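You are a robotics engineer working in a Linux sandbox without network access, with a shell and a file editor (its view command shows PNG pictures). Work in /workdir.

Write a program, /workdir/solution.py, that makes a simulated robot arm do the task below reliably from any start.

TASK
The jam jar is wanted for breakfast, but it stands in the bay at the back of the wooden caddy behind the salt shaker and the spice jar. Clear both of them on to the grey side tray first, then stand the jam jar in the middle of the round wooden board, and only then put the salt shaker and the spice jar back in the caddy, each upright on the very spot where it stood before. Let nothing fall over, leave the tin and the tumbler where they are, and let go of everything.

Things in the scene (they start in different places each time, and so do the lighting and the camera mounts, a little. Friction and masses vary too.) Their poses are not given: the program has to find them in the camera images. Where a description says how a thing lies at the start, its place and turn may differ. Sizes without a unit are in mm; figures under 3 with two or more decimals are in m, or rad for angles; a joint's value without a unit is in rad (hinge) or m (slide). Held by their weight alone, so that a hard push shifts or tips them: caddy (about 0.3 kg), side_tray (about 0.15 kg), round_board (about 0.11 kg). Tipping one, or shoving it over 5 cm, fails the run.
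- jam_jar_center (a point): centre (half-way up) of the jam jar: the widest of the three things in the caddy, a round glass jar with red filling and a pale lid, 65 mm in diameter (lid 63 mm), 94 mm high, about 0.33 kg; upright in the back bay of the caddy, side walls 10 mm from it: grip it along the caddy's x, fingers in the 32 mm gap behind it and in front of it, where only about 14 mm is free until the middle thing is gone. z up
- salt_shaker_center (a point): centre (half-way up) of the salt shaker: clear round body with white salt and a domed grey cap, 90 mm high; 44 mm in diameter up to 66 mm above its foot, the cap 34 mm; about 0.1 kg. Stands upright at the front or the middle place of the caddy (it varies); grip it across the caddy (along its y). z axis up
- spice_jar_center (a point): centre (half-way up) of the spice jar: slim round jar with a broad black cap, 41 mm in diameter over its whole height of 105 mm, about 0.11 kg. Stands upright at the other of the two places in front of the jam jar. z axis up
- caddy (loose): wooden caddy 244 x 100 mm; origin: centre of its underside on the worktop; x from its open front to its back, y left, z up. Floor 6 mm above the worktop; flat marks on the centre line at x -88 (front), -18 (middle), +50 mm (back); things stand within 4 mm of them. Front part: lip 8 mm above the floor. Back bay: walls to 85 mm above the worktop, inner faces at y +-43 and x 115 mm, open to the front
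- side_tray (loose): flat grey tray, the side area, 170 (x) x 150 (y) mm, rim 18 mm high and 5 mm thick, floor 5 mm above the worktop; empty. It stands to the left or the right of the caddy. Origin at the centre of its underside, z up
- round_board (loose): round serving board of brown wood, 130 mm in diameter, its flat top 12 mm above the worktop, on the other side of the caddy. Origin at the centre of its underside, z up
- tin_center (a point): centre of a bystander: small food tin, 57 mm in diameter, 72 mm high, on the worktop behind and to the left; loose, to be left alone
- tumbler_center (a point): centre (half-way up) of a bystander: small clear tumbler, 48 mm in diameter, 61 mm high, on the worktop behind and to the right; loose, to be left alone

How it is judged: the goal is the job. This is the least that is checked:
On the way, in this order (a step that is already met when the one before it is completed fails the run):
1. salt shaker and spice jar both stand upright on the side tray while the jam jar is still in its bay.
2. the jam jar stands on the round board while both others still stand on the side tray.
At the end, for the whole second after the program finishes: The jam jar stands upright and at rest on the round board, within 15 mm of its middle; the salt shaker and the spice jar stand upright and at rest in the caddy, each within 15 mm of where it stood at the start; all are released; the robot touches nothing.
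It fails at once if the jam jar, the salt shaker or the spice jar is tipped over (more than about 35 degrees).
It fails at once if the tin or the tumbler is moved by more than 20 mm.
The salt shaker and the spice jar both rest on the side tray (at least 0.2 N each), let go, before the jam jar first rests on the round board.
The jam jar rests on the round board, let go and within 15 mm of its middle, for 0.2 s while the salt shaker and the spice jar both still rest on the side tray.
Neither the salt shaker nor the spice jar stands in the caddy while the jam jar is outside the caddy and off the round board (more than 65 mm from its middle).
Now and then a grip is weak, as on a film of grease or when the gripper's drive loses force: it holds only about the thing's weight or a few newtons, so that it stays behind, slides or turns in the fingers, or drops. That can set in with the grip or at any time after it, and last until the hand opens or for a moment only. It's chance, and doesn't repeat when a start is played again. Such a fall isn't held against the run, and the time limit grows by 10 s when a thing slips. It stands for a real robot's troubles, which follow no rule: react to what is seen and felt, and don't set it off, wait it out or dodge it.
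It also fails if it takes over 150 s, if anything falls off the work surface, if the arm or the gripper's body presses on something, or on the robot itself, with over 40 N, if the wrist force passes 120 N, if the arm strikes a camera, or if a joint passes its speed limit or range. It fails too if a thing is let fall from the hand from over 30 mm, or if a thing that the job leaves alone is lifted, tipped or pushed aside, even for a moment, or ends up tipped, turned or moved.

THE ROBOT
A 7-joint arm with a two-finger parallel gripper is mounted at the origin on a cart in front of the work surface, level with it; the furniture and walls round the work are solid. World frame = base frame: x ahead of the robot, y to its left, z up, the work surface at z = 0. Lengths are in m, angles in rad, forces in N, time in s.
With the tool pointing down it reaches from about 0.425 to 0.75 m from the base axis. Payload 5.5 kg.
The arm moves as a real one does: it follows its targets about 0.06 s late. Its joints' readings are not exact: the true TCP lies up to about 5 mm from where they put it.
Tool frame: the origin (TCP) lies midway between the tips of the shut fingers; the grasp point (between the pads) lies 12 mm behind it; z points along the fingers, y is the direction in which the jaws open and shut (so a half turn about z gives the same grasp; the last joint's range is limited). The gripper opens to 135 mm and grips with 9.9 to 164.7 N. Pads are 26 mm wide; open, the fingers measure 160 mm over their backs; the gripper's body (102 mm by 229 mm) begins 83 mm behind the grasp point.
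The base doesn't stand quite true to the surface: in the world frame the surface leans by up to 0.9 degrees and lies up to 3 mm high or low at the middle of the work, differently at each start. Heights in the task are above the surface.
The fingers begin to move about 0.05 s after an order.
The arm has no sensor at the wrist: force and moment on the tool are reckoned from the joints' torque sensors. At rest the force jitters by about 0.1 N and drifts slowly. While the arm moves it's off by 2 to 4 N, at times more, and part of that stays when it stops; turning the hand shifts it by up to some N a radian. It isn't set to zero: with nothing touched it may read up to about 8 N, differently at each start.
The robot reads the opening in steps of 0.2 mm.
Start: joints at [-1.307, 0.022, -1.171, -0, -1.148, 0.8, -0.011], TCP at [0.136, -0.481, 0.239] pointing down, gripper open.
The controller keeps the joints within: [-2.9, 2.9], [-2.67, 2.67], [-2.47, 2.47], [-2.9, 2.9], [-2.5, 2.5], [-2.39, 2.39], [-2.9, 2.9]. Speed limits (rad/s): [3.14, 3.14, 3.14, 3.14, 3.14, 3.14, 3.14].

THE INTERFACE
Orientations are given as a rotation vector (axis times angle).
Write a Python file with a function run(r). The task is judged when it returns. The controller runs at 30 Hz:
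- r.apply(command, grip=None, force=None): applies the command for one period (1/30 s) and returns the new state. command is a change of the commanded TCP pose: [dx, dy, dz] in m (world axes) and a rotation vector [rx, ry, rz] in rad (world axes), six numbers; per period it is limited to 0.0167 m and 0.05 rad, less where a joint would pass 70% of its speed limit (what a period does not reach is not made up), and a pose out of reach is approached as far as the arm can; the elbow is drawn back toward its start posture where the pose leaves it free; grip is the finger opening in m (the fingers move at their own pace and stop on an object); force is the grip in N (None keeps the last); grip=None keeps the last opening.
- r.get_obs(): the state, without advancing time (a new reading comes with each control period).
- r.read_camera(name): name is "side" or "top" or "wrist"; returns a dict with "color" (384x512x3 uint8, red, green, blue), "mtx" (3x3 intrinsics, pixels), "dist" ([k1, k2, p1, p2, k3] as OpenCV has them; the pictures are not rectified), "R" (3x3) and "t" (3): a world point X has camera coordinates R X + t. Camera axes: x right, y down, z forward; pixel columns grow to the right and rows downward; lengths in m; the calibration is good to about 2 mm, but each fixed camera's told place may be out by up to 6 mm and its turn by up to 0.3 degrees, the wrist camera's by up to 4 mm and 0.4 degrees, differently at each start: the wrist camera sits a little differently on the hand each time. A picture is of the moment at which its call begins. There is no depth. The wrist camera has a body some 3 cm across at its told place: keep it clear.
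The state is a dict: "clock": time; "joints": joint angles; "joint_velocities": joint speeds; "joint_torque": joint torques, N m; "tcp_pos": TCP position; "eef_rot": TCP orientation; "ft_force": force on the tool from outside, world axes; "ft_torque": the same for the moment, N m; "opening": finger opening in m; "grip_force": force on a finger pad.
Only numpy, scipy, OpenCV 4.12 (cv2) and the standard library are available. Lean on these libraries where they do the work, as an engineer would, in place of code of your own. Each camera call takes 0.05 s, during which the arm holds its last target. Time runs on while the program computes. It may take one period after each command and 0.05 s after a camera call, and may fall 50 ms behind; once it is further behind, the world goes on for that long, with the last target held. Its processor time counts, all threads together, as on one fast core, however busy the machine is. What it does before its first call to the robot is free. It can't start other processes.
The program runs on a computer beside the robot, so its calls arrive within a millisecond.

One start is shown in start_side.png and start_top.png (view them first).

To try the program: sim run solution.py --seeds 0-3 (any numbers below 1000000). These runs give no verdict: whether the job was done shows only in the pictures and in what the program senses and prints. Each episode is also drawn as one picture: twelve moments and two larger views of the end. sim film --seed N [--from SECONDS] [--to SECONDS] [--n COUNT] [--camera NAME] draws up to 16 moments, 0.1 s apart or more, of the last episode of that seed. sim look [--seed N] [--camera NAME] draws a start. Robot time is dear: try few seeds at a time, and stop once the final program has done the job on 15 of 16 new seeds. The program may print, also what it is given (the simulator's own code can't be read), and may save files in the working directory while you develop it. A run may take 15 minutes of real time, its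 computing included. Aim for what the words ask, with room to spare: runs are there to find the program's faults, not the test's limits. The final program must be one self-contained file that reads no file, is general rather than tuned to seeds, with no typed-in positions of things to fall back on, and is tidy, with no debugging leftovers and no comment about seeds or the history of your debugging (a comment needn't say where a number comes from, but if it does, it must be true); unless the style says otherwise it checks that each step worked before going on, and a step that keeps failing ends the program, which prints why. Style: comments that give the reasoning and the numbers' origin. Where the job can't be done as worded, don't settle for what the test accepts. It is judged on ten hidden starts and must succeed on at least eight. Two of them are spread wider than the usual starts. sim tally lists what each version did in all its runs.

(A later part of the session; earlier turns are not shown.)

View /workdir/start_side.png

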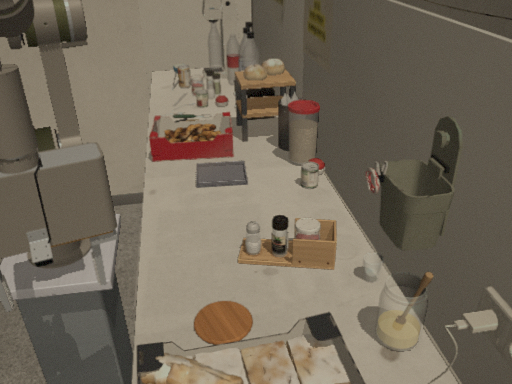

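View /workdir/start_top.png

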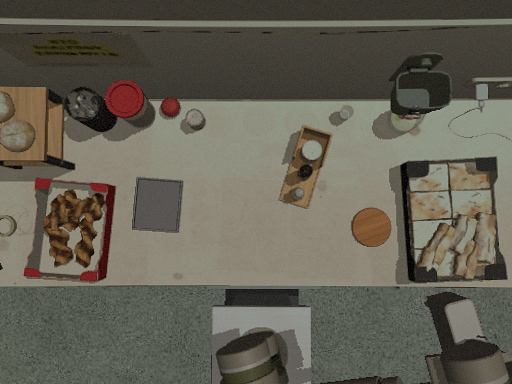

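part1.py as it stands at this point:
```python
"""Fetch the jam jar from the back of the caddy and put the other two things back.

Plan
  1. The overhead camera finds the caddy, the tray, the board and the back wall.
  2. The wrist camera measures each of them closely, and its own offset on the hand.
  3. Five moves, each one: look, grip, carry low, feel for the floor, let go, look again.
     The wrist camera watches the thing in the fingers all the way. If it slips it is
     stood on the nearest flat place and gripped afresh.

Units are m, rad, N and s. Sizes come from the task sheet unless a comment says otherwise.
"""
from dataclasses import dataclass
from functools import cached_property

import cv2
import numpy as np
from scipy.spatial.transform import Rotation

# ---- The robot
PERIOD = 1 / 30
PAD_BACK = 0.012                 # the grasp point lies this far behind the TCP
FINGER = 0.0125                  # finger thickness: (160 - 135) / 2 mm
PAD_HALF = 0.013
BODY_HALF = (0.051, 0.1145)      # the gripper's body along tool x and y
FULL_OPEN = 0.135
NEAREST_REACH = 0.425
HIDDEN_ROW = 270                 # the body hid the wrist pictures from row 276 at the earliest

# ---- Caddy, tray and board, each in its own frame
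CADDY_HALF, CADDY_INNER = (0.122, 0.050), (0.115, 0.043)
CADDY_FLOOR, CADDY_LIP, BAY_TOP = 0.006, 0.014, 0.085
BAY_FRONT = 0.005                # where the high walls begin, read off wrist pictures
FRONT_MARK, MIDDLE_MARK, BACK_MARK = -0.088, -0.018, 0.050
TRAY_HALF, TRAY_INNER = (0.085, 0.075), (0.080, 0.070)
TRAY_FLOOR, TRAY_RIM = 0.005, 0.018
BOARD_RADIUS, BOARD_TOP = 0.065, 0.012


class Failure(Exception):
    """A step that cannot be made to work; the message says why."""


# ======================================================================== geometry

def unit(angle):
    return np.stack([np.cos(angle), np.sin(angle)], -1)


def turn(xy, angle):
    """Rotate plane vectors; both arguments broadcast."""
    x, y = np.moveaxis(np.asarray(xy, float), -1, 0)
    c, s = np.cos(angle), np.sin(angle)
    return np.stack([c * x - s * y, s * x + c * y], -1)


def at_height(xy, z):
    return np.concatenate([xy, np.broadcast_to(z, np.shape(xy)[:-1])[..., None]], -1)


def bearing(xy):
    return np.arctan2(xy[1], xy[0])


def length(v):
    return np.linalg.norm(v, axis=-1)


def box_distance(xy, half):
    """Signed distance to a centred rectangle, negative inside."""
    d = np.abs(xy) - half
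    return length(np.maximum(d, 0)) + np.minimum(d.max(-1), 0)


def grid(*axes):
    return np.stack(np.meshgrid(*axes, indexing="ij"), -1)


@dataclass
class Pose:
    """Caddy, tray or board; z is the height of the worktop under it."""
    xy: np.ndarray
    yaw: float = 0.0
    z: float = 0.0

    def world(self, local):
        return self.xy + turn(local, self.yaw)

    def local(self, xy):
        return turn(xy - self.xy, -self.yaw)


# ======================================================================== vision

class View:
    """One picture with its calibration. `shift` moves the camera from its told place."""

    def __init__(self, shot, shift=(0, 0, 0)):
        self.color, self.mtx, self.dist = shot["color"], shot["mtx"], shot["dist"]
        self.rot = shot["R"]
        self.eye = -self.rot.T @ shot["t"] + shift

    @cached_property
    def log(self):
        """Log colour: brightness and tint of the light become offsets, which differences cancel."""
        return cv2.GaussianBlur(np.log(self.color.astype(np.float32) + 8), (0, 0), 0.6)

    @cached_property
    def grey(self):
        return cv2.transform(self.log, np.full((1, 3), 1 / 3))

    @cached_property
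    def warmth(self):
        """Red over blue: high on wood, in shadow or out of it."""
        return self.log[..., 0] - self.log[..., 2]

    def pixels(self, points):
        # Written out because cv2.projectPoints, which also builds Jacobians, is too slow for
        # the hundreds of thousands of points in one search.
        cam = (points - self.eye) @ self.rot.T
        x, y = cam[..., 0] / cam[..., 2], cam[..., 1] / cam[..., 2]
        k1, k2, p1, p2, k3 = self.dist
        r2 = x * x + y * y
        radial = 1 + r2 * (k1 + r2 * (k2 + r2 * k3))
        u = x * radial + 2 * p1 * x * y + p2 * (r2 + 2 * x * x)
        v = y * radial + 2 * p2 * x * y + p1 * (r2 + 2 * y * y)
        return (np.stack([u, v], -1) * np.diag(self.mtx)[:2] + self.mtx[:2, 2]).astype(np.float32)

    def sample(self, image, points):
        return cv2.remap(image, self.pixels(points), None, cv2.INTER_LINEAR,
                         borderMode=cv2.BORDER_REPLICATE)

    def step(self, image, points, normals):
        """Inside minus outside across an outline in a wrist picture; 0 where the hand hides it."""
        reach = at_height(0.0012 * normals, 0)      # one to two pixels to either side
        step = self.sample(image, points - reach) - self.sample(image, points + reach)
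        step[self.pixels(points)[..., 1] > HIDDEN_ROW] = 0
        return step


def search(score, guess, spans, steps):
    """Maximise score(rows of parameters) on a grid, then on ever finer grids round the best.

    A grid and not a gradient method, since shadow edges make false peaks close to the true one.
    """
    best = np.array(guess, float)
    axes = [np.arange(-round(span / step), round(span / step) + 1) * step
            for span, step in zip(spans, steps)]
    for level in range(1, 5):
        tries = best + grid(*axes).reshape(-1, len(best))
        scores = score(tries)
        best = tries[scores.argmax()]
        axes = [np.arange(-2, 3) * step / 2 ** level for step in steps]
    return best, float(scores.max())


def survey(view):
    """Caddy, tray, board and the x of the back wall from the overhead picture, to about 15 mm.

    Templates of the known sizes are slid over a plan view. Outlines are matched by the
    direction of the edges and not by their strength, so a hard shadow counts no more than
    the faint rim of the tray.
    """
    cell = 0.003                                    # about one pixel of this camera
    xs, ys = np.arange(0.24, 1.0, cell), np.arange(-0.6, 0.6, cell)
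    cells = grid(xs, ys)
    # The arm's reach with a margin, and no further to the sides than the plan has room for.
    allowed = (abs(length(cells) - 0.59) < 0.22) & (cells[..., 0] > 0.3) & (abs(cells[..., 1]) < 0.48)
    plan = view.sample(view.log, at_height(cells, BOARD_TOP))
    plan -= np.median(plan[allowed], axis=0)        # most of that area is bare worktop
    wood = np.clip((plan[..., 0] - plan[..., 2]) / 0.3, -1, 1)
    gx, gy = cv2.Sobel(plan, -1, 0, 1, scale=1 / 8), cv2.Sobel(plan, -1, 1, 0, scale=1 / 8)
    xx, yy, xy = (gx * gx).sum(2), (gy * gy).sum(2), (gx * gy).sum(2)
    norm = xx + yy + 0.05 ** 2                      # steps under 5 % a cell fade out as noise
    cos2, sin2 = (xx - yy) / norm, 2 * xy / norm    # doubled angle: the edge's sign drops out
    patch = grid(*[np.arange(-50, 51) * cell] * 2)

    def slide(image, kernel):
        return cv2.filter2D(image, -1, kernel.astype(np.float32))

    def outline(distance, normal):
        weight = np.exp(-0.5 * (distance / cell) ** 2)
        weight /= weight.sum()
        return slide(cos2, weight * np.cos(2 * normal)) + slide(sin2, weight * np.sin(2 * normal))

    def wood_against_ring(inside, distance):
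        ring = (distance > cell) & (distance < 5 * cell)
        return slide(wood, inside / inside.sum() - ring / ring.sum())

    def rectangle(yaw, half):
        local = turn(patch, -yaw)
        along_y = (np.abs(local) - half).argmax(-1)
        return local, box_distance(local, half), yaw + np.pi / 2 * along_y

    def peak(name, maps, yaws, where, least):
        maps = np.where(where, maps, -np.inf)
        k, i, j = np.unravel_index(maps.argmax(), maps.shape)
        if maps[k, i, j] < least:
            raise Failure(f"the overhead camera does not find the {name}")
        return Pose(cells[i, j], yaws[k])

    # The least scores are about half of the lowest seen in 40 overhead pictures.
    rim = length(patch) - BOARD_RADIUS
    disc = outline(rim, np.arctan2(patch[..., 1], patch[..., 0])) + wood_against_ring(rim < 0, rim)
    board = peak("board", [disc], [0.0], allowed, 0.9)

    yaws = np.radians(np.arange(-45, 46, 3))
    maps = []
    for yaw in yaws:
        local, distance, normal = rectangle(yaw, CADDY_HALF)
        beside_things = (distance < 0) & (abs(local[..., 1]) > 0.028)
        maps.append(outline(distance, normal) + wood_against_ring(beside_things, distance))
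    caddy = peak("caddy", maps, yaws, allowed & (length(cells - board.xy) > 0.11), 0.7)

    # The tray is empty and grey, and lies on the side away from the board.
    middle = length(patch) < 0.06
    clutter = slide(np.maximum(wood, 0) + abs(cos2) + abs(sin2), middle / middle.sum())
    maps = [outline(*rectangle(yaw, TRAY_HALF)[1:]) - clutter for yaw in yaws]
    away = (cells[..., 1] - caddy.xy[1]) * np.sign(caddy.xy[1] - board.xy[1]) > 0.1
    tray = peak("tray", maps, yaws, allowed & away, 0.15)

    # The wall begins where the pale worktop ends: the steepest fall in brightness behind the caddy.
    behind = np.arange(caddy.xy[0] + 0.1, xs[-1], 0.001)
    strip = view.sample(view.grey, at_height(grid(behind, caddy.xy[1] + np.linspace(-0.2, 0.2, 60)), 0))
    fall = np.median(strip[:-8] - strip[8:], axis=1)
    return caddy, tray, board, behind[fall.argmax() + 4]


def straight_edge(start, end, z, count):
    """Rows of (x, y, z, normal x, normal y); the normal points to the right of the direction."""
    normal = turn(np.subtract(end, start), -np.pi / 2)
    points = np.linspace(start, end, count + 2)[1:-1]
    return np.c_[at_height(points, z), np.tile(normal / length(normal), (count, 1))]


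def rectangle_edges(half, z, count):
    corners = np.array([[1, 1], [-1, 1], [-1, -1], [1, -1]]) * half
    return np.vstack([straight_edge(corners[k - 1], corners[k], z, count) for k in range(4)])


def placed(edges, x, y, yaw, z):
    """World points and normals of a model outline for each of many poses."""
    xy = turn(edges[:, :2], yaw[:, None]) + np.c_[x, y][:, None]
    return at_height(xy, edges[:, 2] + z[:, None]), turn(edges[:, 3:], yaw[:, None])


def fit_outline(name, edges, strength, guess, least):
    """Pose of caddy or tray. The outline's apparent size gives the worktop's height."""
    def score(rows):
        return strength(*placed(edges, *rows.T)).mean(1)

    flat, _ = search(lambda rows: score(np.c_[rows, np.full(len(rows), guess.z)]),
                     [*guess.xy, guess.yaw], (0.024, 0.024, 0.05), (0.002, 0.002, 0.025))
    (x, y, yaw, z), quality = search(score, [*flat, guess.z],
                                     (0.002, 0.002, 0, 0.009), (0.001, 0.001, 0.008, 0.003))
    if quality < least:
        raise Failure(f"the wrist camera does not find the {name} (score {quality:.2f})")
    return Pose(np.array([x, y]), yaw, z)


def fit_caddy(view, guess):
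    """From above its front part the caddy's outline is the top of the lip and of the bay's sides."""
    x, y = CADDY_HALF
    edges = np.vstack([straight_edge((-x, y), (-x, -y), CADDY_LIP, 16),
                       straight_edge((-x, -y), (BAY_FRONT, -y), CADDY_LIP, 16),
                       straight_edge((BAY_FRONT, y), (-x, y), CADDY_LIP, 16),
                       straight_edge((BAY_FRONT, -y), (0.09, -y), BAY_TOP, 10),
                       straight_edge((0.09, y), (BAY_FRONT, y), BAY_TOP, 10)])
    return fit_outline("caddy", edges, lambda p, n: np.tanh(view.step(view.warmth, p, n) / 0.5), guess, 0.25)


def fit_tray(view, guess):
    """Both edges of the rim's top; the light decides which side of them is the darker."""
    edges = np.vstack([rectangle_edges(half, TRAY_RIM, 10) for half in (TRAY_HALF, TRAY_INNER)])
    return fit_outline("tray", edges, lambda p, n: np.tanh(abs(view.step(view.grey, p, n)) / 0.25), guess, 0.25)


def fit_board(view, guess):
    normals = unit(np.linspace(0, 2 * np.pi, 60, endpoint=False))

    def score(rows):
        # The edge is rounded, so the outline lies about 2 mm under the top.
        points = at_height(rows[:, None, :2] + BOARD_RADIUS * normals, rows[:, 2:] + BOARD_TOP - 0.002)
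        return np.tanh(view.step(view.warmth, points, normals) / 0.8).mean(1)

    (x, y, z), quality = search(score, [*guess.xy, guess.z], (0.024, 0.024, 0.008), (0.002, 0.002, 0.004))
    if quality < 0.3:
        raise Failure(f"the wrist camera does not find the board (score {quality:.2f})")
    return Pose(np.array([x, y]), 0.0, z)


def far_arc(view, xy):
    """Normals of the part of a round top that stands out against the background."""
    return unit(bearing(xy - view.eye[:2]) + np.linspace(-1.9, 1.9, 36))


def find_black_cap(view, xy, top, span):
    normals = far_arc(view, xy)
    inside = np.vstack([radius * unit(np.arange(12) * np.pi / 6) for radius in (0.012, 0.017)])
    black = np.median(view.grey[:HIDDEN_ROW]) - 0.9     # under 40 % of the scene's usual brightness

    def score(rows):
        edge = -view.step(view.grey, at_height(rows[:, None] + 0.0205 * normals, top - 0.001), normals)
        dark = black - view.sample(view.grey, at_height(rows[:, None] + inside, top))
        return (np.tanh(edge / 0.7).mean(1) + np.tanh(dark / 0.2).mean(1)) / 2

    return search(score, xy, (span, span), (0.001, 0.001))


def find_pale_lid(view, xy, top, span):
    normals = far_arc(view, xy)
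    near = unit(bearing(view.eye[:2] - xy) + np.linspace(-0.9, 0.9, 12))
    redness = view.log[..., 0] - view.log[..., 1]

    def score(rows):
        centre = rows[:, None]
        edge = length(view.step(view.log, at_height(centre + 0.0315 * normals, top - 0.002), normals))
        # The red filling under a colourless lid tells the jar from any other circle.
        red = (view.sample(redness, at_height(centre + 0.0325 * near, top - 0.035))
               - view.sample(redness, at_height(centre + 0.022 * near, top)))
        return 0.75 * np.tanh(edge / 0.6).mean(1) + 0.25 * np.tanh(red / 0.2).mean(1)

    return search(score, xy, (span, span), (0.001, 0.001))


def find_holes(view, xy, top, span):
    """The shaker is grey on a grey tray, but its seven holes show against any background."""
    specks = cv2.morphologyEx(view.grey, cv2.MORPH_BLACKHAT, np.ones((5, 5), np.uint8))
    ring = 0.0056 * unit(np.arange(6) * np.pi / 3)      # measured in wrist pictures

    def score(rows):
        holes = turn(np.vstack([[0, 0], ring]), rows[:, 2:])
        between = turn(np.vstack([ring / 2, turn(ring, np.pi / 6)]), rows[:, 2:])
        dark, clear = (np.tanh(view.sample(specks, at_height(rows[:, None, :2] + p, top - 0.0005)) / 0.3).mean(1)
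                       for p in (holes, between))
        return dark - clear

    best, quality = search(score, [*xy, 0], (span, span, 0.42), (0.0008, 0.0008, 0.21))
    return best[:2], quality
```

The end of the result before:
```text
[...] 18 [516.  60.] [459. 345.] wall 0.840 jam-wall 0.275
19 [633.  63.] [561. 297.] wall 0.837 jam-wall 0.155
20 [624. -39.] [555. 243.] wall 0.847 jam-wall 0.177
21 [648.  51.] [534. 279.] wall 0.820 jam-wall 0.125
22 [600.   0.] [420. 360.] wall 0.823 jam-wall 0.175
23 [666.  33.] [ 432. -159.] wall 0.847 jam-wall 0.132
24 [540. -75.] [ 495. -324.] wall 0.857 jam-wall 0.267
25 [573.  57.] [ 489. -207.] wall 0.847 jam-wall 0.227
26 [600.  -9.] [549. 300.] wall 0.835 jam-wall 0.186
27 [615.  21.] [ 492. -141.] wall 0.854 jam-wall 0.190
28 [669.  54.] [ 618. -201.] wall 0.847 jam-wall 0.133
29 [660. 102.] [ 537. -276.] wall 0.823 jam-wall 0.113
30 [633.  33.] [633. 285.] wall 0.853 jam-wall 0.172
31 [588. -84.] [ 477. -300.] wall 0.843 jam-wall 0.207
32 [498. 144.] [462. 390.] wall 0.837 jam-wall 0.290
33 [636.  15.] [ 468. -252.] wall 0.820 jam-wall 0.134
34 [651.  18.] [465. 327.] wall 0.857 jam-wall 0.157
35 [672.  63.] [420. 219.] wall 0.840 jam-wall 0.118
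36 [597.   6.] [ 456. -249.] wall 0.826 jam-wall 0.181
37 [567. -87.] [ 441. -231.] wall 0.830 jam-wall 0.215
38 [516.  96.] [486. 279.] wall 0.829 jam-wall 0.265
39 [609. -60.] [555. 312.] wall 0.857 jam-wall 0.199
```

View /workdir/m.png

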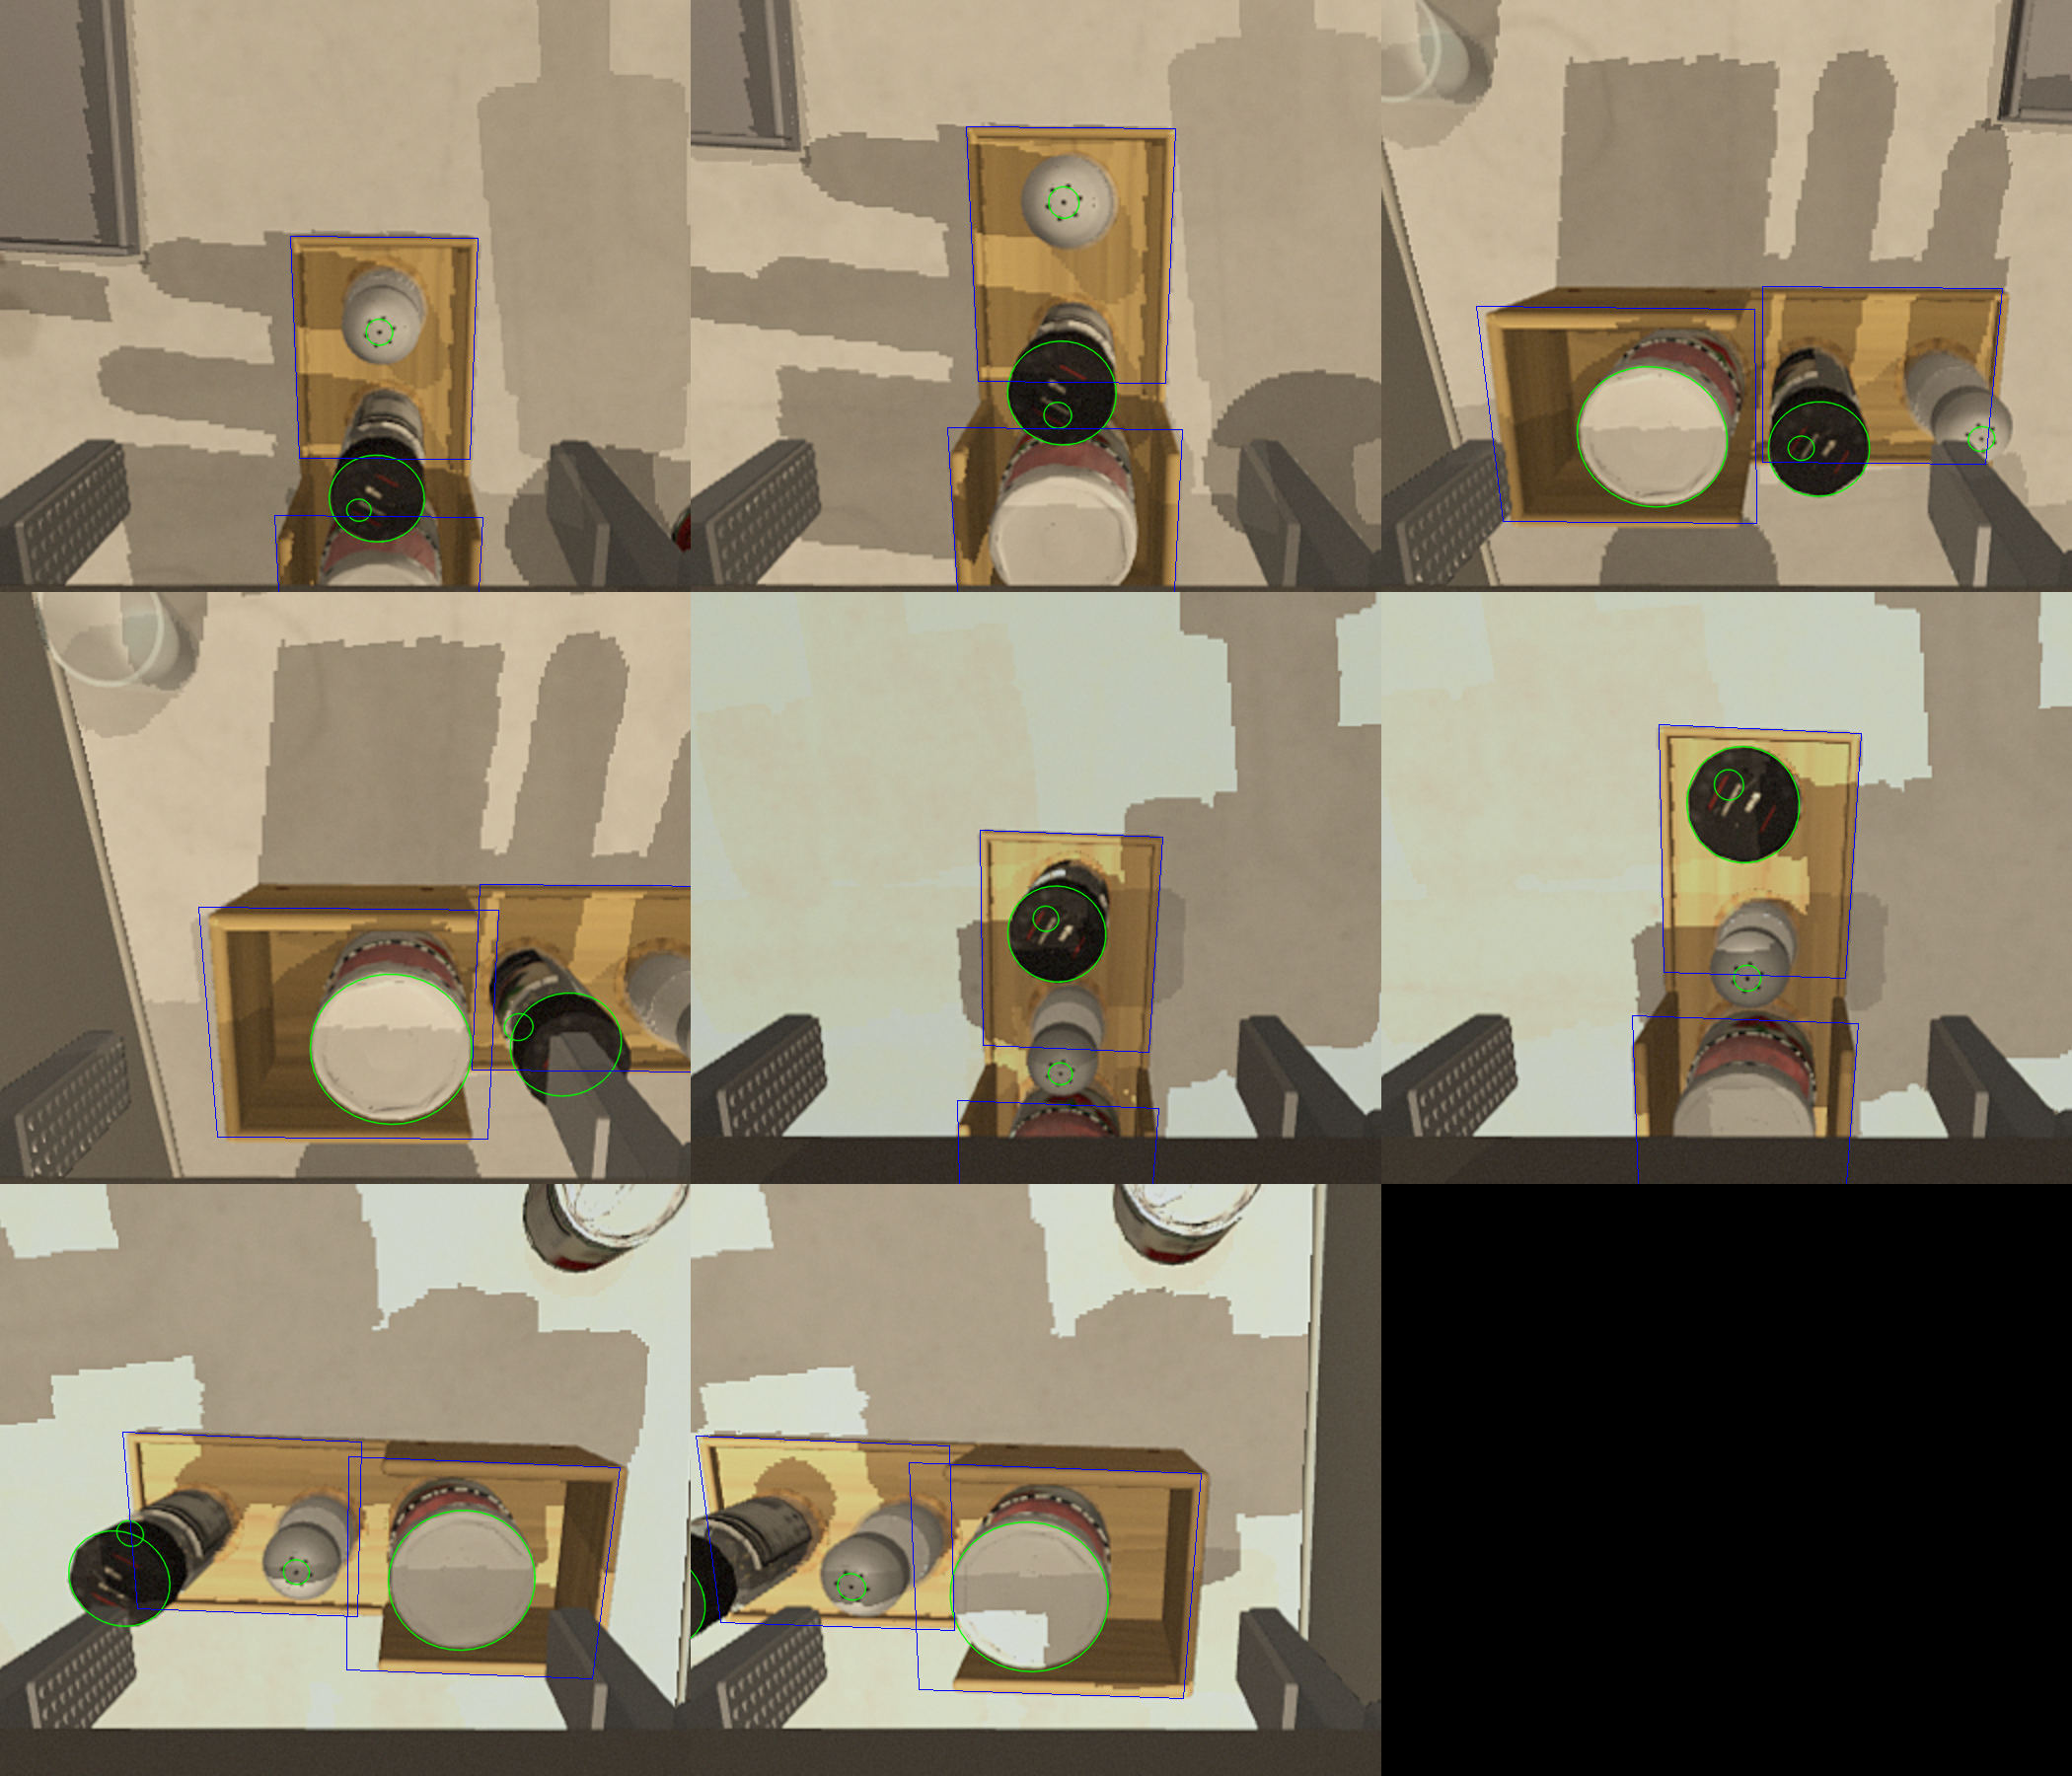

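```bash
cd /workdir; sed -i 's/^BAY_FRONT = 0.005 /BAY_FRONT = 0.014 /' part1.py
cat > part2.py <<'E'


@dataclass(eq=False)
class Thing:
    name: str
    radius: float
    height: float
    grip_height: float   # above the foot: over the centre of mass, so that it hangs upright
    force: float         # many times what its weight needs at a friction of 0.5
    finder: Callable     # finds its top in a wrist picture
    profile: tuple       # (radius, height) corners of its side and top, for the grip watch
    xy: np.ndarray = None
    floor: float = 0.0   # height of its foot
    yaw: float = 0.0     # a turn of the hand at which the fingers have room round it

    @property
    def swept(self):
        """Radius that holds the thing and the fingers on it."""
        return np.hypot(self.radius + FINGER, PAD_HALF)

    @property
    def open_width(self):
        """9 mm a side; behind the jam jar that leaves 7 mm or more to the bay's back wall."""
        return 2 * self.radius + 0.018

    def find(self, view, span):
        return self.finder(view, self.xy, self.floor + self.height, span)


def make_things():
    # The shaker's shoulder and dome are judged by eye from wrist pictures.
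    salt = Thing("salt shaker", 0.022, 0.090, 0.052, 25, find_holes,
                 ((0.022, 0.012), (0.022, 0.066), (0.017, 0.071), (0.017, 0.079), (0.013, 0.086),
                  (0.007, 0.0895), (0, 0.090)))
    spice = Thing("spice jar", 0.0205, 0.105, 0.062, 25, find_black_cap,
                  ((0.0205, 0.012), (0.0205, 0.105), (0.005, 0.105)))
    jam = Thing("jam jar", 0.0325, 0.094, 0.057, 45, find_pale_lid,
                ((0.0325, 0.012), (0.0325, 0.075), (0.0315, 0.094), (0.010, 0.094)))
    return salt, spice, jam


class GripWatch:
    """Tells from the wrist camera how far a held thing has slid or turned in the fingers.

    The force reading cannot: in motion it errs by more than the things weigh. The camera rides
    on the hand, so a well-held thing keeps its place in the picture. Its markings at the moment
    of gripping are correlated with where they would show after each slide and each turn about
    the line between the pads.
    """

    def __init__(self, view, thing, foot, grasp_point, jaw_axis):
        profile = np.array(thing.profile)
        run = np.r_[0, np.cumsum(length(np.diff(profile, axis=0)))]
        radius, height = (np.interp(np.arange(0, run[-1], 0.001), run, column) for column in profile.T)
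        # Only the side that faces the camera, away from the outline and its changing background.
        facing = unit(bearing(view.eye[:2] - foot[:2]) + np.linspace(-0.75, 0.55, 13))
        skin = foot + at_height(radius[:, None, None] * facing, height[:, None]).reshape(-1, 3)
        skin = skin[view.pixels(skin)[:, 1] < HIDDEN_ROW] - grasp_point

        self.moves = grid(np.arange(-4, 20) * 0.002, np.radians(np.arange(-24, 25, 3))).reshape(-1, 2)
        turns = Rotation.from_rotvec(self.moves[:, 1:] * jaw_axis).as_matrix()
        slid = skin - self.moves[:, None, :1] * [0, 0, 1]
        self.pixels = view.pixels(grasp_point + slid @ turns.transpose(0, 2, 1))
        self.unmoved = length(self.moves).argmin()
        self.reference = self.markings(view)[self.unmoved]

    def markings(self, view):
        # Fine detail only, and clipped, so that a shadow sweeping over the thing weighs little.
        detail = np.tanh((view.grey - cv2.GaussianBlur(view.grey, (0, 0), 3)) / 0.12)
        rows = cv2.remap(detail, self.pixels, None, cv2.INTER_LINEAR)
        rows -= rows.mean(1, keepdims=True)
        return rows / (length(rows)[:, None] + 1e-6)

    def measure(self, view):
        """Slide down, turn, and how well that explains the picture (1 at best)."""
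        match = self.markings(view) @ self.reference
        # A move has to fit clearly better than no move.
        best = match.argmax() if match.max() > match[self.unmoved] + 0.1 else self.unmoved
        return *self.moves[best], match[best]


# ======================================================================== motion

def pointing_down(yaw):
    """At yaw 0 the jaws lie along the world's y and the camera is on the robot's side."""
    return Rotation.from_euler("yz", [np.pi, yaw])


class Arm:
    """Smooth moves to absolute poses; keeps the commanded pose, which the robot does not report."""

    def __init__(self, robot):
        self.robot = robot
        self.state = robot.get_obs()
        self.adopt_measured_pose()
        self.camera_offset = np.zeros(3)            # true less told place, in the tool frame

    def adopt_measured_pose(self):
        self.pos = np.array(self.state["tcp_pos"])
        self.rot = Rotation.from_rotvec(self.state["eef_rot"])

    @property
    def force(self):
        return np.array(self.state["ft_force"])

    @property
    def yaw(self):
        return bearing(self.rot.apply([-1, 0, 0]))

    def command(self, pos, rot, **fingers):
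        self.state = self.robot.apply(np.r_[pos - self.pos, (rot * self.rot.inv()).as_rotvec()], **fingers)
        self.pos, self.rot = pos, rot

    def wait(self, periods, **fingers):
        for _ in range(periods):
            self.command(self.pos, self.rot, **fingers)

    def look(self):
        return View(self.robot.read_camera("wrist"), self.rot.apply(self.camera_offset))

    def move(self, pos, rot=None, speed=0.3, limit=20.0, stop=None, arc=False):
        """Ease to a pose. False if cut short by a change of force over `limit` or by stop().

        stop() is asked every second period. With `arc` the hand swings round the base, where a
        straight line might pass inside the arm's reach.
        """
        start, end, first = self.pos, np.array(pos, float), self.rot
        spin = ((first if rot is None else rot) * first.inv()).as_rotvec()
        distance = length(end - start)
        # The cubic ease peaks at 1.5 times its mean speed and at an acceleration of 6 d / T^2.
        # 1.2 rad/s and 1.2 m/s^2 keep it inside what the controller passes on.
        duration = max(1.5 * distance / speed, 1.5 * length(spin) / 1.2, np.sqrt(6 * distance / 1.2), PERIOD)
        count, rest = int(np.ceil(duration / PERIOD)), self.force
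        for k in range(1, count + 1):
            share = (k / count) ** 2 * (3 - 2 * k / count)
            point = start + share * (end - start)
            if arc:
                point[:2] *= np.interp(share, [0, 1], length([start[:2], end[:2]])) / length(point[:2])
            self.command(point, Rotation.from_rotvec(share * spin) * first)
            if length(self.force - rest) > limit or (stop and k % 2 == 0 and stop()):
                return False
        return True

    def travel(self, pos, yaw):
        """Take the empty hand to a pose above everything and come to rest there."""
        rot = pointing_down(yaw)
        for _ in range(3):
            if not self.move(pos, rot, speed=0.38, limit=25.0, arc=True):
                raise Failure("the hand met something on its way")
            self.wait(7)                            # about four times the arm's lag
            missed = Rotation.from_rotvec(self.state["eef_rot"]) * rot.inv()
            if length(self.state["tcp_pos"] - self.pos) < 0.003 and missed.magnitude() < 0.015:
                return
            self.adopt_measured_pose()              # the controller dropped part of the move
        raise Failure(f"the arm cannot reach {np.round(pos, 3)}")

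    def go_to_height(self, z, **options):
        return self.move(at_height(self.pos[:2], z), **options)

    def feel_down(self, lowest):
        """Creep down until something pushes back; the height of the touch, or None."""
        self.wait(4)
        recent = [self.force[2]] * 10
        while self.pos[2] > lowest:
            self.command(self.pos - [0, 0, 0.012 * PERIOD], self.rot)
            # 5 N is over the reading's error in motion; the last third of a second is the
            # baseline, which leaves out its drift.
            if self.force[2] - min(recent[-10:]) > 5.0:
                touch = self.state["tcp_pos"][2]
                self.go_to_height(self.pos[2] + 0.0008)     # take back the arm's lag
                return touch
            recent.append(self.force[2])
        return None

    def set_fingers(self, width, force=None):
        """Move the fingers and wait until they stand still, at the width or on something."""
        self.wait(4, grip=width, force=force)       # they start late
        for _ in range(45):
            before = self.state["opening"]
            self.wait(2)
            if abs(self.state["opening"] - before) < 0.0005:
                break
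        return self.state["opening"]


# ======================================================================== the job

HOVER = 0.135            # fingertips above the worktop: 24 mm over the tallest thing
CARRY = 0.028            # a carried foot above the worktop: 10 mm over the tray's rim
HEIGHT_DOUBT = 0.007     # allowance for error in a floor height taken from pictures
WALL_GAP = 0.012         # kept between the gripper's body and the back wall
LID_GRIP = 0.012         # of the 15 mm by which the jam jar stands over the bay's walls
TRAY_SPOT = 0.035        # either side of the middle: 27 mm between the two, 23 mm to the rim
FOUND = 0.6              # true tops scored over 0.7 in trial pictures, false ones under 0.5
ATTEMPTS = 5


class Job:
    def __init__(self, robot):
        self.arm = Arm(robot)
        self.salt, self.spice, self.jam = self.things = make_things()
        self.caddy, self.tray, self.board, self.wall = survey(View(robot.read_camera("top")))

    def run(self):
        front, middle = self.measure_scene()
        homes = {thing: self.caddy.local(thing.xy) for thing in (front, middle)}
        # The first out stands further from the robot and is the last back, so neither ever
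        # stands between the camera and the one in the fingers.
        for thing, x in ((front, TRAY_SPOT), (middle, -TRAY_SPOT)):
            self.bring(thing, "tray", (x, 0), 0.010)
        self.bring(self.jam, "board", (0, 0), 0.006)
        for thing in (middle, front):
            self.bring(thing, "caddy", homes[thing], 0.005)
        for thing, goal in ((middle, self.caddy.world(homes[middle])), (self.jam, self.board.xy)):
            self.locate(thing)
            if length(thing.xy - goal) > 0.012:
                raise Failure(f"the {thing.name} has moved since it was put down")

    # ---- Measuring

    def measure_scene(self):
        """Measure everything closely; returns the front and the middle thing."""
        arm = self.arm
        first_view = self.measure("caddy")
        front, middle = self.tell_apart(first_view)
        self.calibrate_camera(front)
        # What was measured before the calibration is out by the camera's offset.
        shift = pointing_down(self.caddy.yaw).apply(arm.camera_offset)[:2]
        self.caddy.xy = self.caddy.xy + shift
        middle.xy = middle.xy + shift

        overhead = self.board.xy
        self.measure("board")
        # The flat board, seen by both cameras, gives the overhead camera's error.
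        self.wall += (self.board.xy - overhead)[0]
        self.tray.xy = self.tray.xy + self.board.xy - overhead
        self.measure("tray")

        jam = self.jam
        jam.xy, jam.floor = self.caddy.world((BACK_MARK, 0)), self.caddy.z + CADDY_FLOOR
        # Of the two grips along the caddy, the one with the smaller turn on to the board.
        jam.yaw = self.caddy.yaw + np.pi / 2 * np.sign(self.caddy.local(self.board.xy)[1])
        return front, middle

    def measure(self, name):
        """Refit caddy, tray or board from a pose that shows it whole, clear of the fingers."""
        fit, ahead, height = {"caddy": (fit_caddy, 0.010, 0.17), "tray": (fit_tray, 0.015, 0.17),
                              "board": (fit_board, 0.0, 0.15)}[name]
        guess, yaw = getattr(self, name), self.hand_yaw(name)
        self.arm.wait(1, grip=FULL_OPEN)
        self.arm.travel(at_height(guess.xy + ahead * unit(yaw), height), yaw)
        view = self.arm.look()
        setattr(self, name, fit(view, guess))
        return view

    def hand_yaw(self, name):
        # Over the board the hand's long side lies across the line of reach, which keeps it
        # furthest from the wall and the tall things along it.
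        return bearing(self.board.xy) if name == "board" else getattr(self, name).yaw

    def tell_apart(self, view):
        """Try both orders of shaker and spice jar on the marks and keep the better."""
        trials = []
        for order in ((self.salt, self.spice), (self.spice, self.salt)):
            found = []
            for thing, mark in zip(order, (FRONT_MARK, MIDDLE_MARK)):
                thing.xy, thing.yaw = self.caddy.world((mark, 0)), self.caddy.yaw
                thing.floor = self.caddy.z + CADDY_FLOOR
                found.append(thing.find(view, 0.012))
            trials.append((sum(quality for _, quality in found), order, found))
        total, order, found = max(trials, key=lambda trial: trial[0])
        if total < 2 * FOUND:
            raise Failure("cannot tell the salt shaker from the spice jar")
        for thing, (xy, _) in zip(order, found):
            thing.xy = xy
        return order

    def calibrate_camera(self, thing):
        """The camera's offset turns with the hand and the thing does not: two looks part them."""
        yaws = (thing.yaw, thing.yaw + np.pi / 2 * np.sign(self.caddy.local(self.board.xy)[1]))
        seen = []
        for thing.yaw in yaws:
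            self.locate(thing)
            seen.append(thing.xy)
        first, second = (pointing_down(yaw).as_matrix()[:2, :2] for yaw in yaws)
        offset = np.linalg.solve(first - second, seen[1] - seen[0])
        if length(offset) > 0.012:
            raise Failure("two looks at the same thing disagree by more than the camera's mount can explain")
        self.arm.camera_offset[:2] = offset
        thing.xy, thing.yaw = seen[0] + first @ offset, yaws[0]

    def locate(self, thing):
        """Hover over a thing and measure it. Its top shows where expected only if it is upright."""
        arm = self.arm
        arm.wait(1, grip=thing.open_width + 0.010)
        for span in (0.012, 0.03, 0.03):
            arm.travel(at_height(thing.xy, self.level(thing.xy) + HOVER), thing.yaw)
            xy, quality = thing.find(arm.look(), span)
            if quality > FOUND:
                thing.xy = xy
                if length(xy - arm.pos[:2]) < 0.008:        # else a finger may hide part of it
                    return
        raise Failure(f"the {thing.name} is not seen standing where it should (score {quality:.2f})")

    # ---- The lie of the land

    def level(self, xy):
        """Height of the leaning worktop, blended from the three places where it was measured."""
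        poses = (self.caddy, self.tray, self.board)
        return np.average([pose.z for pose in poses],
                          weights=[(length(xy - pose.xy) + 0.01) ** -3 for pose in poses])

    def outlines(self, xy):
        """Signed distances to the outer edges of caddy, tray and board."""
        return {"caddy": box_distance(self.caddy.local(xy), CADDY_HALF),
                "tray": box_distance(self.tray.local(xy), TRAY_HALF),
                "board": length(xy - self.board.xy) - BOARD_RADIUS}

    def floor_at(self, xy):
        floors = {"caddy": CADDY_FLOOR, "tray": TRAY_FLOOR, "board": BOARD_TOP}
        for name, distance in self.outlines(xy).items():
            if distance < 0:
                return getattr(self, name).z + floors[name]
        return self.level(xy)

    def flat_radius(self, xy):
        """How far the surface round each point is free of rims and edges."""
        edges = [*self.outlines(xy).values(), box_distance(self.caddy.local(xy), CADDY_INNER),
                 box_distance(self.tray.local(xy), TRAY_INNER)]
        return np.abs(edges).min(0)

    def route(self, thing, goal):
        """Corners of a low path round the bay and the other things."""
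        def lane(xy):
            # Near the bay the only way in or out is along the caddy.
            x, y = self.caddy.local(xy)
            mouth = BAY_FRONT - thing.swept - 0.02
            return [self.caddy.world((mouth, 0))] if abs(y) < CADDY_INNER[1] and x > mouth else []

        start, end = [thing.xy, *lane(thing.xy)], [*lane(goal), goal]
        a, b = start[-1], end[0]
        # One corner in between is enough: take the one with the least length plus crowding.
        corners = (a + b) / 2 + grid(*[np.arange(-20, 21) * 0.01] * 2).reshape(-1, 2)
        # Tin and tumbler stand at the back, so the path goes no further back than its ends.
        corners = corners[(corners[:, 0] <= max(a[0], b[0])) & (length(corners) > NEAREST_REACH)]
        corners = np.vstack([(a + b) / 2, corners])
        bay_half = ((CADDY_HALF[0] - BAY_FRONT) / 2, CADDY_HALF[1])
        cost = 0
        for tip in (a, b):
            points = np.linspace(tip, corners, 25)
            gaps = [box_distance(self.caddy.local(points) - (BAY_FRONT + bay_half[0], 0), bay_half)]
            gaps += [length(points - other.xy) - other.radius for other in self.things if other is not thing]
            crowding = np.maximum(1 - (np.min(gaps, axis=0) - thing.swept) / 0.025, 0)
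            cost = cost + length(corners - tip) * (1 + 30 * (crowding ** 2).mean(0))
        straight = cost[0] < cost.min() + 0.01
        return np.array(start + ([] if straight else [corners[cost.argmin()]]) + end)

    def wall_overreach(self, thing):
        """By how much the gripper's body would come too near the wall when over the thing."""
        return thing.xy[0] + np.abs(unit(thing.yaw)) @ BODY_HALF + WALL_GAP - self.wall

    # ---- Handling

    def bring(self, thing, name, spot, tolerance):
        """Move a thing to a spot on caddy, tray or board until it is seen standing there."""
        for attempt in range(ATTEMPTS + 1):
            if thing is self.jam:
                self.draw_from_wall()
            self.locate(thing)
            goal = getattr(self, name).world(spot)
            miss = length(thing.xy - goal)
            if miss < tolerance:
                print(f"{self.arm.state['clock']:.0f} s: the {thing.name} stands on the {name}, "
                      f"{1000 * miss:.1f} mm from its spot")
                return
            if attempt < ATTEMPTS:
                self.carry(thing, self.route(thing, goal), self.hand_yaw(name), thing.grip_height, CARRY)
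        raise Failure(f"the {thing.name} is still not on the {name} after {ATTEMPTS} tries")

    def draw_from_wall(self):
        """Slide the jam jar forward in its bay if the hand has no room to grip it there.

        With the jaws along the caddy the hand's long side points at the wall. Across the caddy
        the fingers do not fit into the bay, but they can hold the lid above its walls.
        """
        arm, jam = self.arm, self.jam
        for _ in range(ATTEMPTS):
            if self.wall_overreach(jam) <= 0:
                return
            along, jam.yaw = jam.yaw, self.caddy.yaw
            self.locate(jam)
            # The grip has 3 mm to spare over the walls, so the lid's height is felt for.
            top = jam.floor + jam.height
            arm.set_fingers(0.02)
            arm.move(at_height(jam.xy, top + 1.5 * HEIGHT_DOUBT), speed=0.1, limit=10.0)
            touch = arm.feel_down(top - 1.5 * HEIGHT_DOUBT)
            if touch is None:
                raise Failure("the jam jar's lid is not felt where it is seen")
            arm.go_to_height(touch + 0.006)
            jam.yaw = along
            x = self.caddy.local(jam.xy)[0] - (self.wall_overreach(jam) + 0.008) / np.cos(self.caddy.yaw)
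            jam.yaw = self.caddy.yaw
            grip_height = touch - LID_GRIP + PAD_BACK - jam.floor
            # 8 mm up is enough to see whether the jar has come along.
            self.carry(jam, np.array([jam.xy, self.caddy.world((x, 0))]), jam.yaw, grip_height,
                       CADDY_FLOOR + 0.008)
            self.locate(jam)
            jam.yaw = along
        raise Failure("the jam jar stays too near the wall for the hand")

    def carry(self, thing, path, end_yaw, grip_height, foot_height):
        """Grip a thing, carry it along a path and stand it down: at the end or, if it slips, sooner."""
        arm = self.arm
        tips = grip_height - PAD_BACK               # the TCP above the foot
        watch = self.grip(thing, tips)
        if watch is not None:
            def slipping():
                slide, tilt, match = watch.measure(arm.look())
                lost = (arm.state["grip_force"] < 0.3 * thing.force
                        or arm.state["opening"] < 2 * thing.radius - 0.008)
                return lost or slide > 0.003 or abs(tilt) > 0.08 or match < 0.2

            # Lift, then follow the path; the hand turns only on the longest leg, out in the open.
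            longest = length(np.diff(path, axis=0)).argmax() + 1
            for leg, xy in enumerate(path):
                rot = pointing_down(end_yaw if leg >= longest else thing.yaw)
                target = at_height(xy, self.level(xy) + foot_height + tips)
                if not arm.move(target, rot, speed=0.19, limit=15.0, stop=slipping) or slipping():
                    print(f"{arm.state['clock']:.0f} s: the {thing.name} slipped or met something")
                    self.retreat(thing, path, leg, tips, watch)
                    break
            self.stand_down(thing, tips, watch)
        if arm.set_fingers(thing.open_width) < thing.open_width - 0.004:
            raise Failure(f"the fingers do not open from the {thing.name}")
        if not arm.go_to_height(self.level(thing.xy) + HOVER, speed=0.2, limit=15.0):
            raise Failure(f"the hand is caught over the {thing.name}")

    def grip(self, thing, tips):
        """Close the fingers round a thing; its GripWatch, or None if the grip is not as expected."""
        arm = self.arm
        arm.wait(1, grip=thing.open_width)
        arm.move(at_height(thing.xy, arm.pos[2]))
        arm.set_fingers(thing.open_width)
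        if not arm.go_to_height(thing.floor + tips, speed=0.14, limit=10.0):
            print(f"{arm.state['clock']:.0f} s: the fingers met something beside the {thing.name}")
            return None
        arm.wait(2)
        width = arm.set_fingers(0.0, thing.force)
        arm.wait(3)
        if abs(width - 2 * thing.radius) > 0.006:
            print(f"{arm.state['clock']:.0f} s: the fingers closed to {1000 * width:.0f} mm on the {thing.name}")
            return None
        return GripWatch(arm.look(), thing, at_height(thing.xy, thing.floor),
                         arm.pos + [0, 0, PAD_BACK], arm.rot.apply([0, 1, 0]))

    def retreat(self, thing, path, leg, tips, watch):
        """After a slip, go along the path to the nearest place where the thing can stand."""
        arm = self.arm
        arm.wait(4)
        here = arm.pos[:2]
        foot = arm.pos[2] - tips - watch.measure(arm.look())[0] - self.level(here)
        options = []
        # Going on counts threefold: the way back is known to be free even for a sunken foot.
        for corners, weight in (([here, *path[:leg][::-1]], 1), ([here, *path[leg:]], 3)):
            corners = np.array(corners)
            run = np.r_[0, np.cumsum(length(np.diff(corners, axis=0)))]
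            along = np.arange(0, run[-1] + 0.001, 0.001)
            points = np.stack([np.interp(along, run, column) for column in corners.T], -1)
            margin = self.flat_radius(points) - thing.radius
            fits = margin > 0.004
            if foot < CADDY_LIP - 0.004:
                # Sunk between two rims it cannot get over either: the middle of the gap must do.
                fits |= (margin > -0.002) & (margin >= maximum_filter1d(margin, 21))
            if fits.any():
                k = fits.argmax()
                options.append((weight * along[k], [*corners[1:][run[1:] < along[k]], points[k]]))
        if not options:
            raise Failure(f"there is no flat place to stand the {thing.name} on")
        for xy in min(options, key=lambda option: option[0])[1]:
            arm.move(at_height(xy, arm.pos[2]), speed=0.06, limit=15.0)

    def stand_down(self, thing, tips, watch):
        """Lower the held thing until it stands, however it now sits in the fingers."""
        arm = self.arm
        thing.yaw = arm.yaw
        slide, tilt, match = watch.measure(arm.look())
        if abs(tilt) > 0.08 and match > 0.4:
            # Turn the hand back about the foot: that rights the thing whether the pads hold or not.
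            back = Rotation.from_rotvec(-tilt * arm.rot.apply([0, 1, 0]))
            hang = np.array([0, 0, tips + PAD_BACK + slide])
            foot = arm.pos + [0, 0, PAD_BACK] - back.inv().apply(hang)
            arm.move(foot + back.apply(arm.pos - foot), back * arm.rot, speed=0.04, limit=15.0)
        thing.xy = (arm.pos - arm.rot.apply([0, 0, PAD_BACK]))[:2]
        thing.floor = self.floor_at(thing.xy)
        seated = thing.floor + tips
        if match > 0.4 and arm.pos[2] > seated + slide + HEIGHT_DOUBT:
            arm.go_to_height(seated + slide + HEIGHT_DOUBT, speed=0.06, limit=7.0)
        # A weak grip yields without a felt touch; by the lowest height the thing stands anyway.
        arm.feel_down(seated - HEIGHT_DOUBT)


def run(r):
    try:
        Job(r).run()
        print("Done.")
    except Failure as failure:
        print(f"Stopped: {failure}.")
E
sed -i 's/^from functools import cached_property/from functools import cached_property\nfrom typing import Callable/; s/^from scipy.spatial.transform import Rotation/from scipy.ndimage import maximum_filter1d\nfrom scipy.spatial.transform import Rotation/' part1.py
cat part1.py part2.py > solution.py; rm part2.py part1.py
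cat > rec.py <<'E'


# ---------------- development recorder
import pickle, time
_run=run
class Rec:
    def __init__(s,r): s.r=r; s.log=[]; s.shots=[]; s.o=None; s.ev=[]
    def get_obs(s): s.o=s.r.get_obs(); return s.o
    def apply(s,c,grip=None,force=None):
        s.o=o=s.r.apply(c,grip=grip,force=force)
        s.log.append(np.r_[o['clock'],o['tcp_pos'],o['ft_force'],o['opening'],o['grip_force'],c]); return o
    def read_camera(s,n):
        c=s.r.read_camera(n); s.shots.append((s.o['clock'],n,c,s.o)); return c
def run(r):
    global search
    R=Rec(r); np.set_printoptions(precision=1,suppress=True,linewidth=160)
    T=lambda:R.o['clock']
    f0=Thing.find
    def find(s,v,sp):
        xy,q=f0(s,v,sp); R.ev.append(('find',T(),s.name,q,xy-s.xy,len(R.shots)-1)); return xy,q
    Thing.find=find
    i0=GripWatch.__init__
    def init(s,v,th,*a): i0(s,v,th,*a); R.ev.append(('watch',T(),th.name,a,v.eye,len(R.shots)-1))
    GripWatch.__init__=init
    m0=GripWatch.measure
    def meas(s,v):
        x=m0(s,v); R.ev.append(('meas',T(),x,len(R.shots)-1)); return x
    GripWatch.measure=meas
    d0=Arm.feel_down
    def fd(s,low):
        t=T(); x=d0(s,low); R.ev.append(('feel',t,T(),low,x)); return x
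    Arm.feel_down=fd
    s0=Job.measure_scene
    def ms(s):
        x=s0(s); print('t %.1f'%T(),'cam',s.arm.camera_offset*1e3,'wall %.3f'%s.wall,*[(n,getattr(s,n).xy*1e3,round(float(np.degrees(getattr(s,n).yaw)),1),round(float(getattr(s,n).z*1e3),1)) for n in('caddy','tray','board')],[(t.name,s.caddy.local(t.xy)*1e3) for t in x]); return x
    Job.measure_scene=ms
    try: _run(R)
    finally:
        print('find',[(e[2][:3],round(e[3],2)) for e in R.ev if e[0]=='find'][4:])
        print('touch',[None if e[4] is None else round(float(e[4]-e[3]-HEIGHT_DOUBT)*1e3,1) for e in R.ev if e[0]=='feel'])
        out=[]
        for e in R.ev:
            if e[0]=='watch': out.append([e[2][:3],1.])
            if e[0]=='meas': out[-1][1]=round(min(out[-1][1],float(e[2][2])),2)
        print('min match',out)
        k=int(abs(R.shots[0][2]['t'][0])*1e5)%100000
        pickle.dump(dict(log=np.array(R.log),shots=R.shots,ev=R.ev),open('d/r_%d.pkl'%k,'wb')); print('saved',k)
E
cat solution.py rec.py > dev.py; sim run dev.py --seeds 1
```

```text
seed 1: ran (4.82 s, 0.75 s of it while the program computed)
  peaks (forces smoothed over 0.04 s; joint_speed as a share of its limit): {'wrist_N': 1.11, 'joint_speed': 0.27}
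  printed:
    Stopped: cannot tell the salt shaker from the spice jar.
    find []
    touch []
    min match []
    saved 1607
seed 1 drawn, picture: /workdir/pics/film_4_1.png
1 run
```

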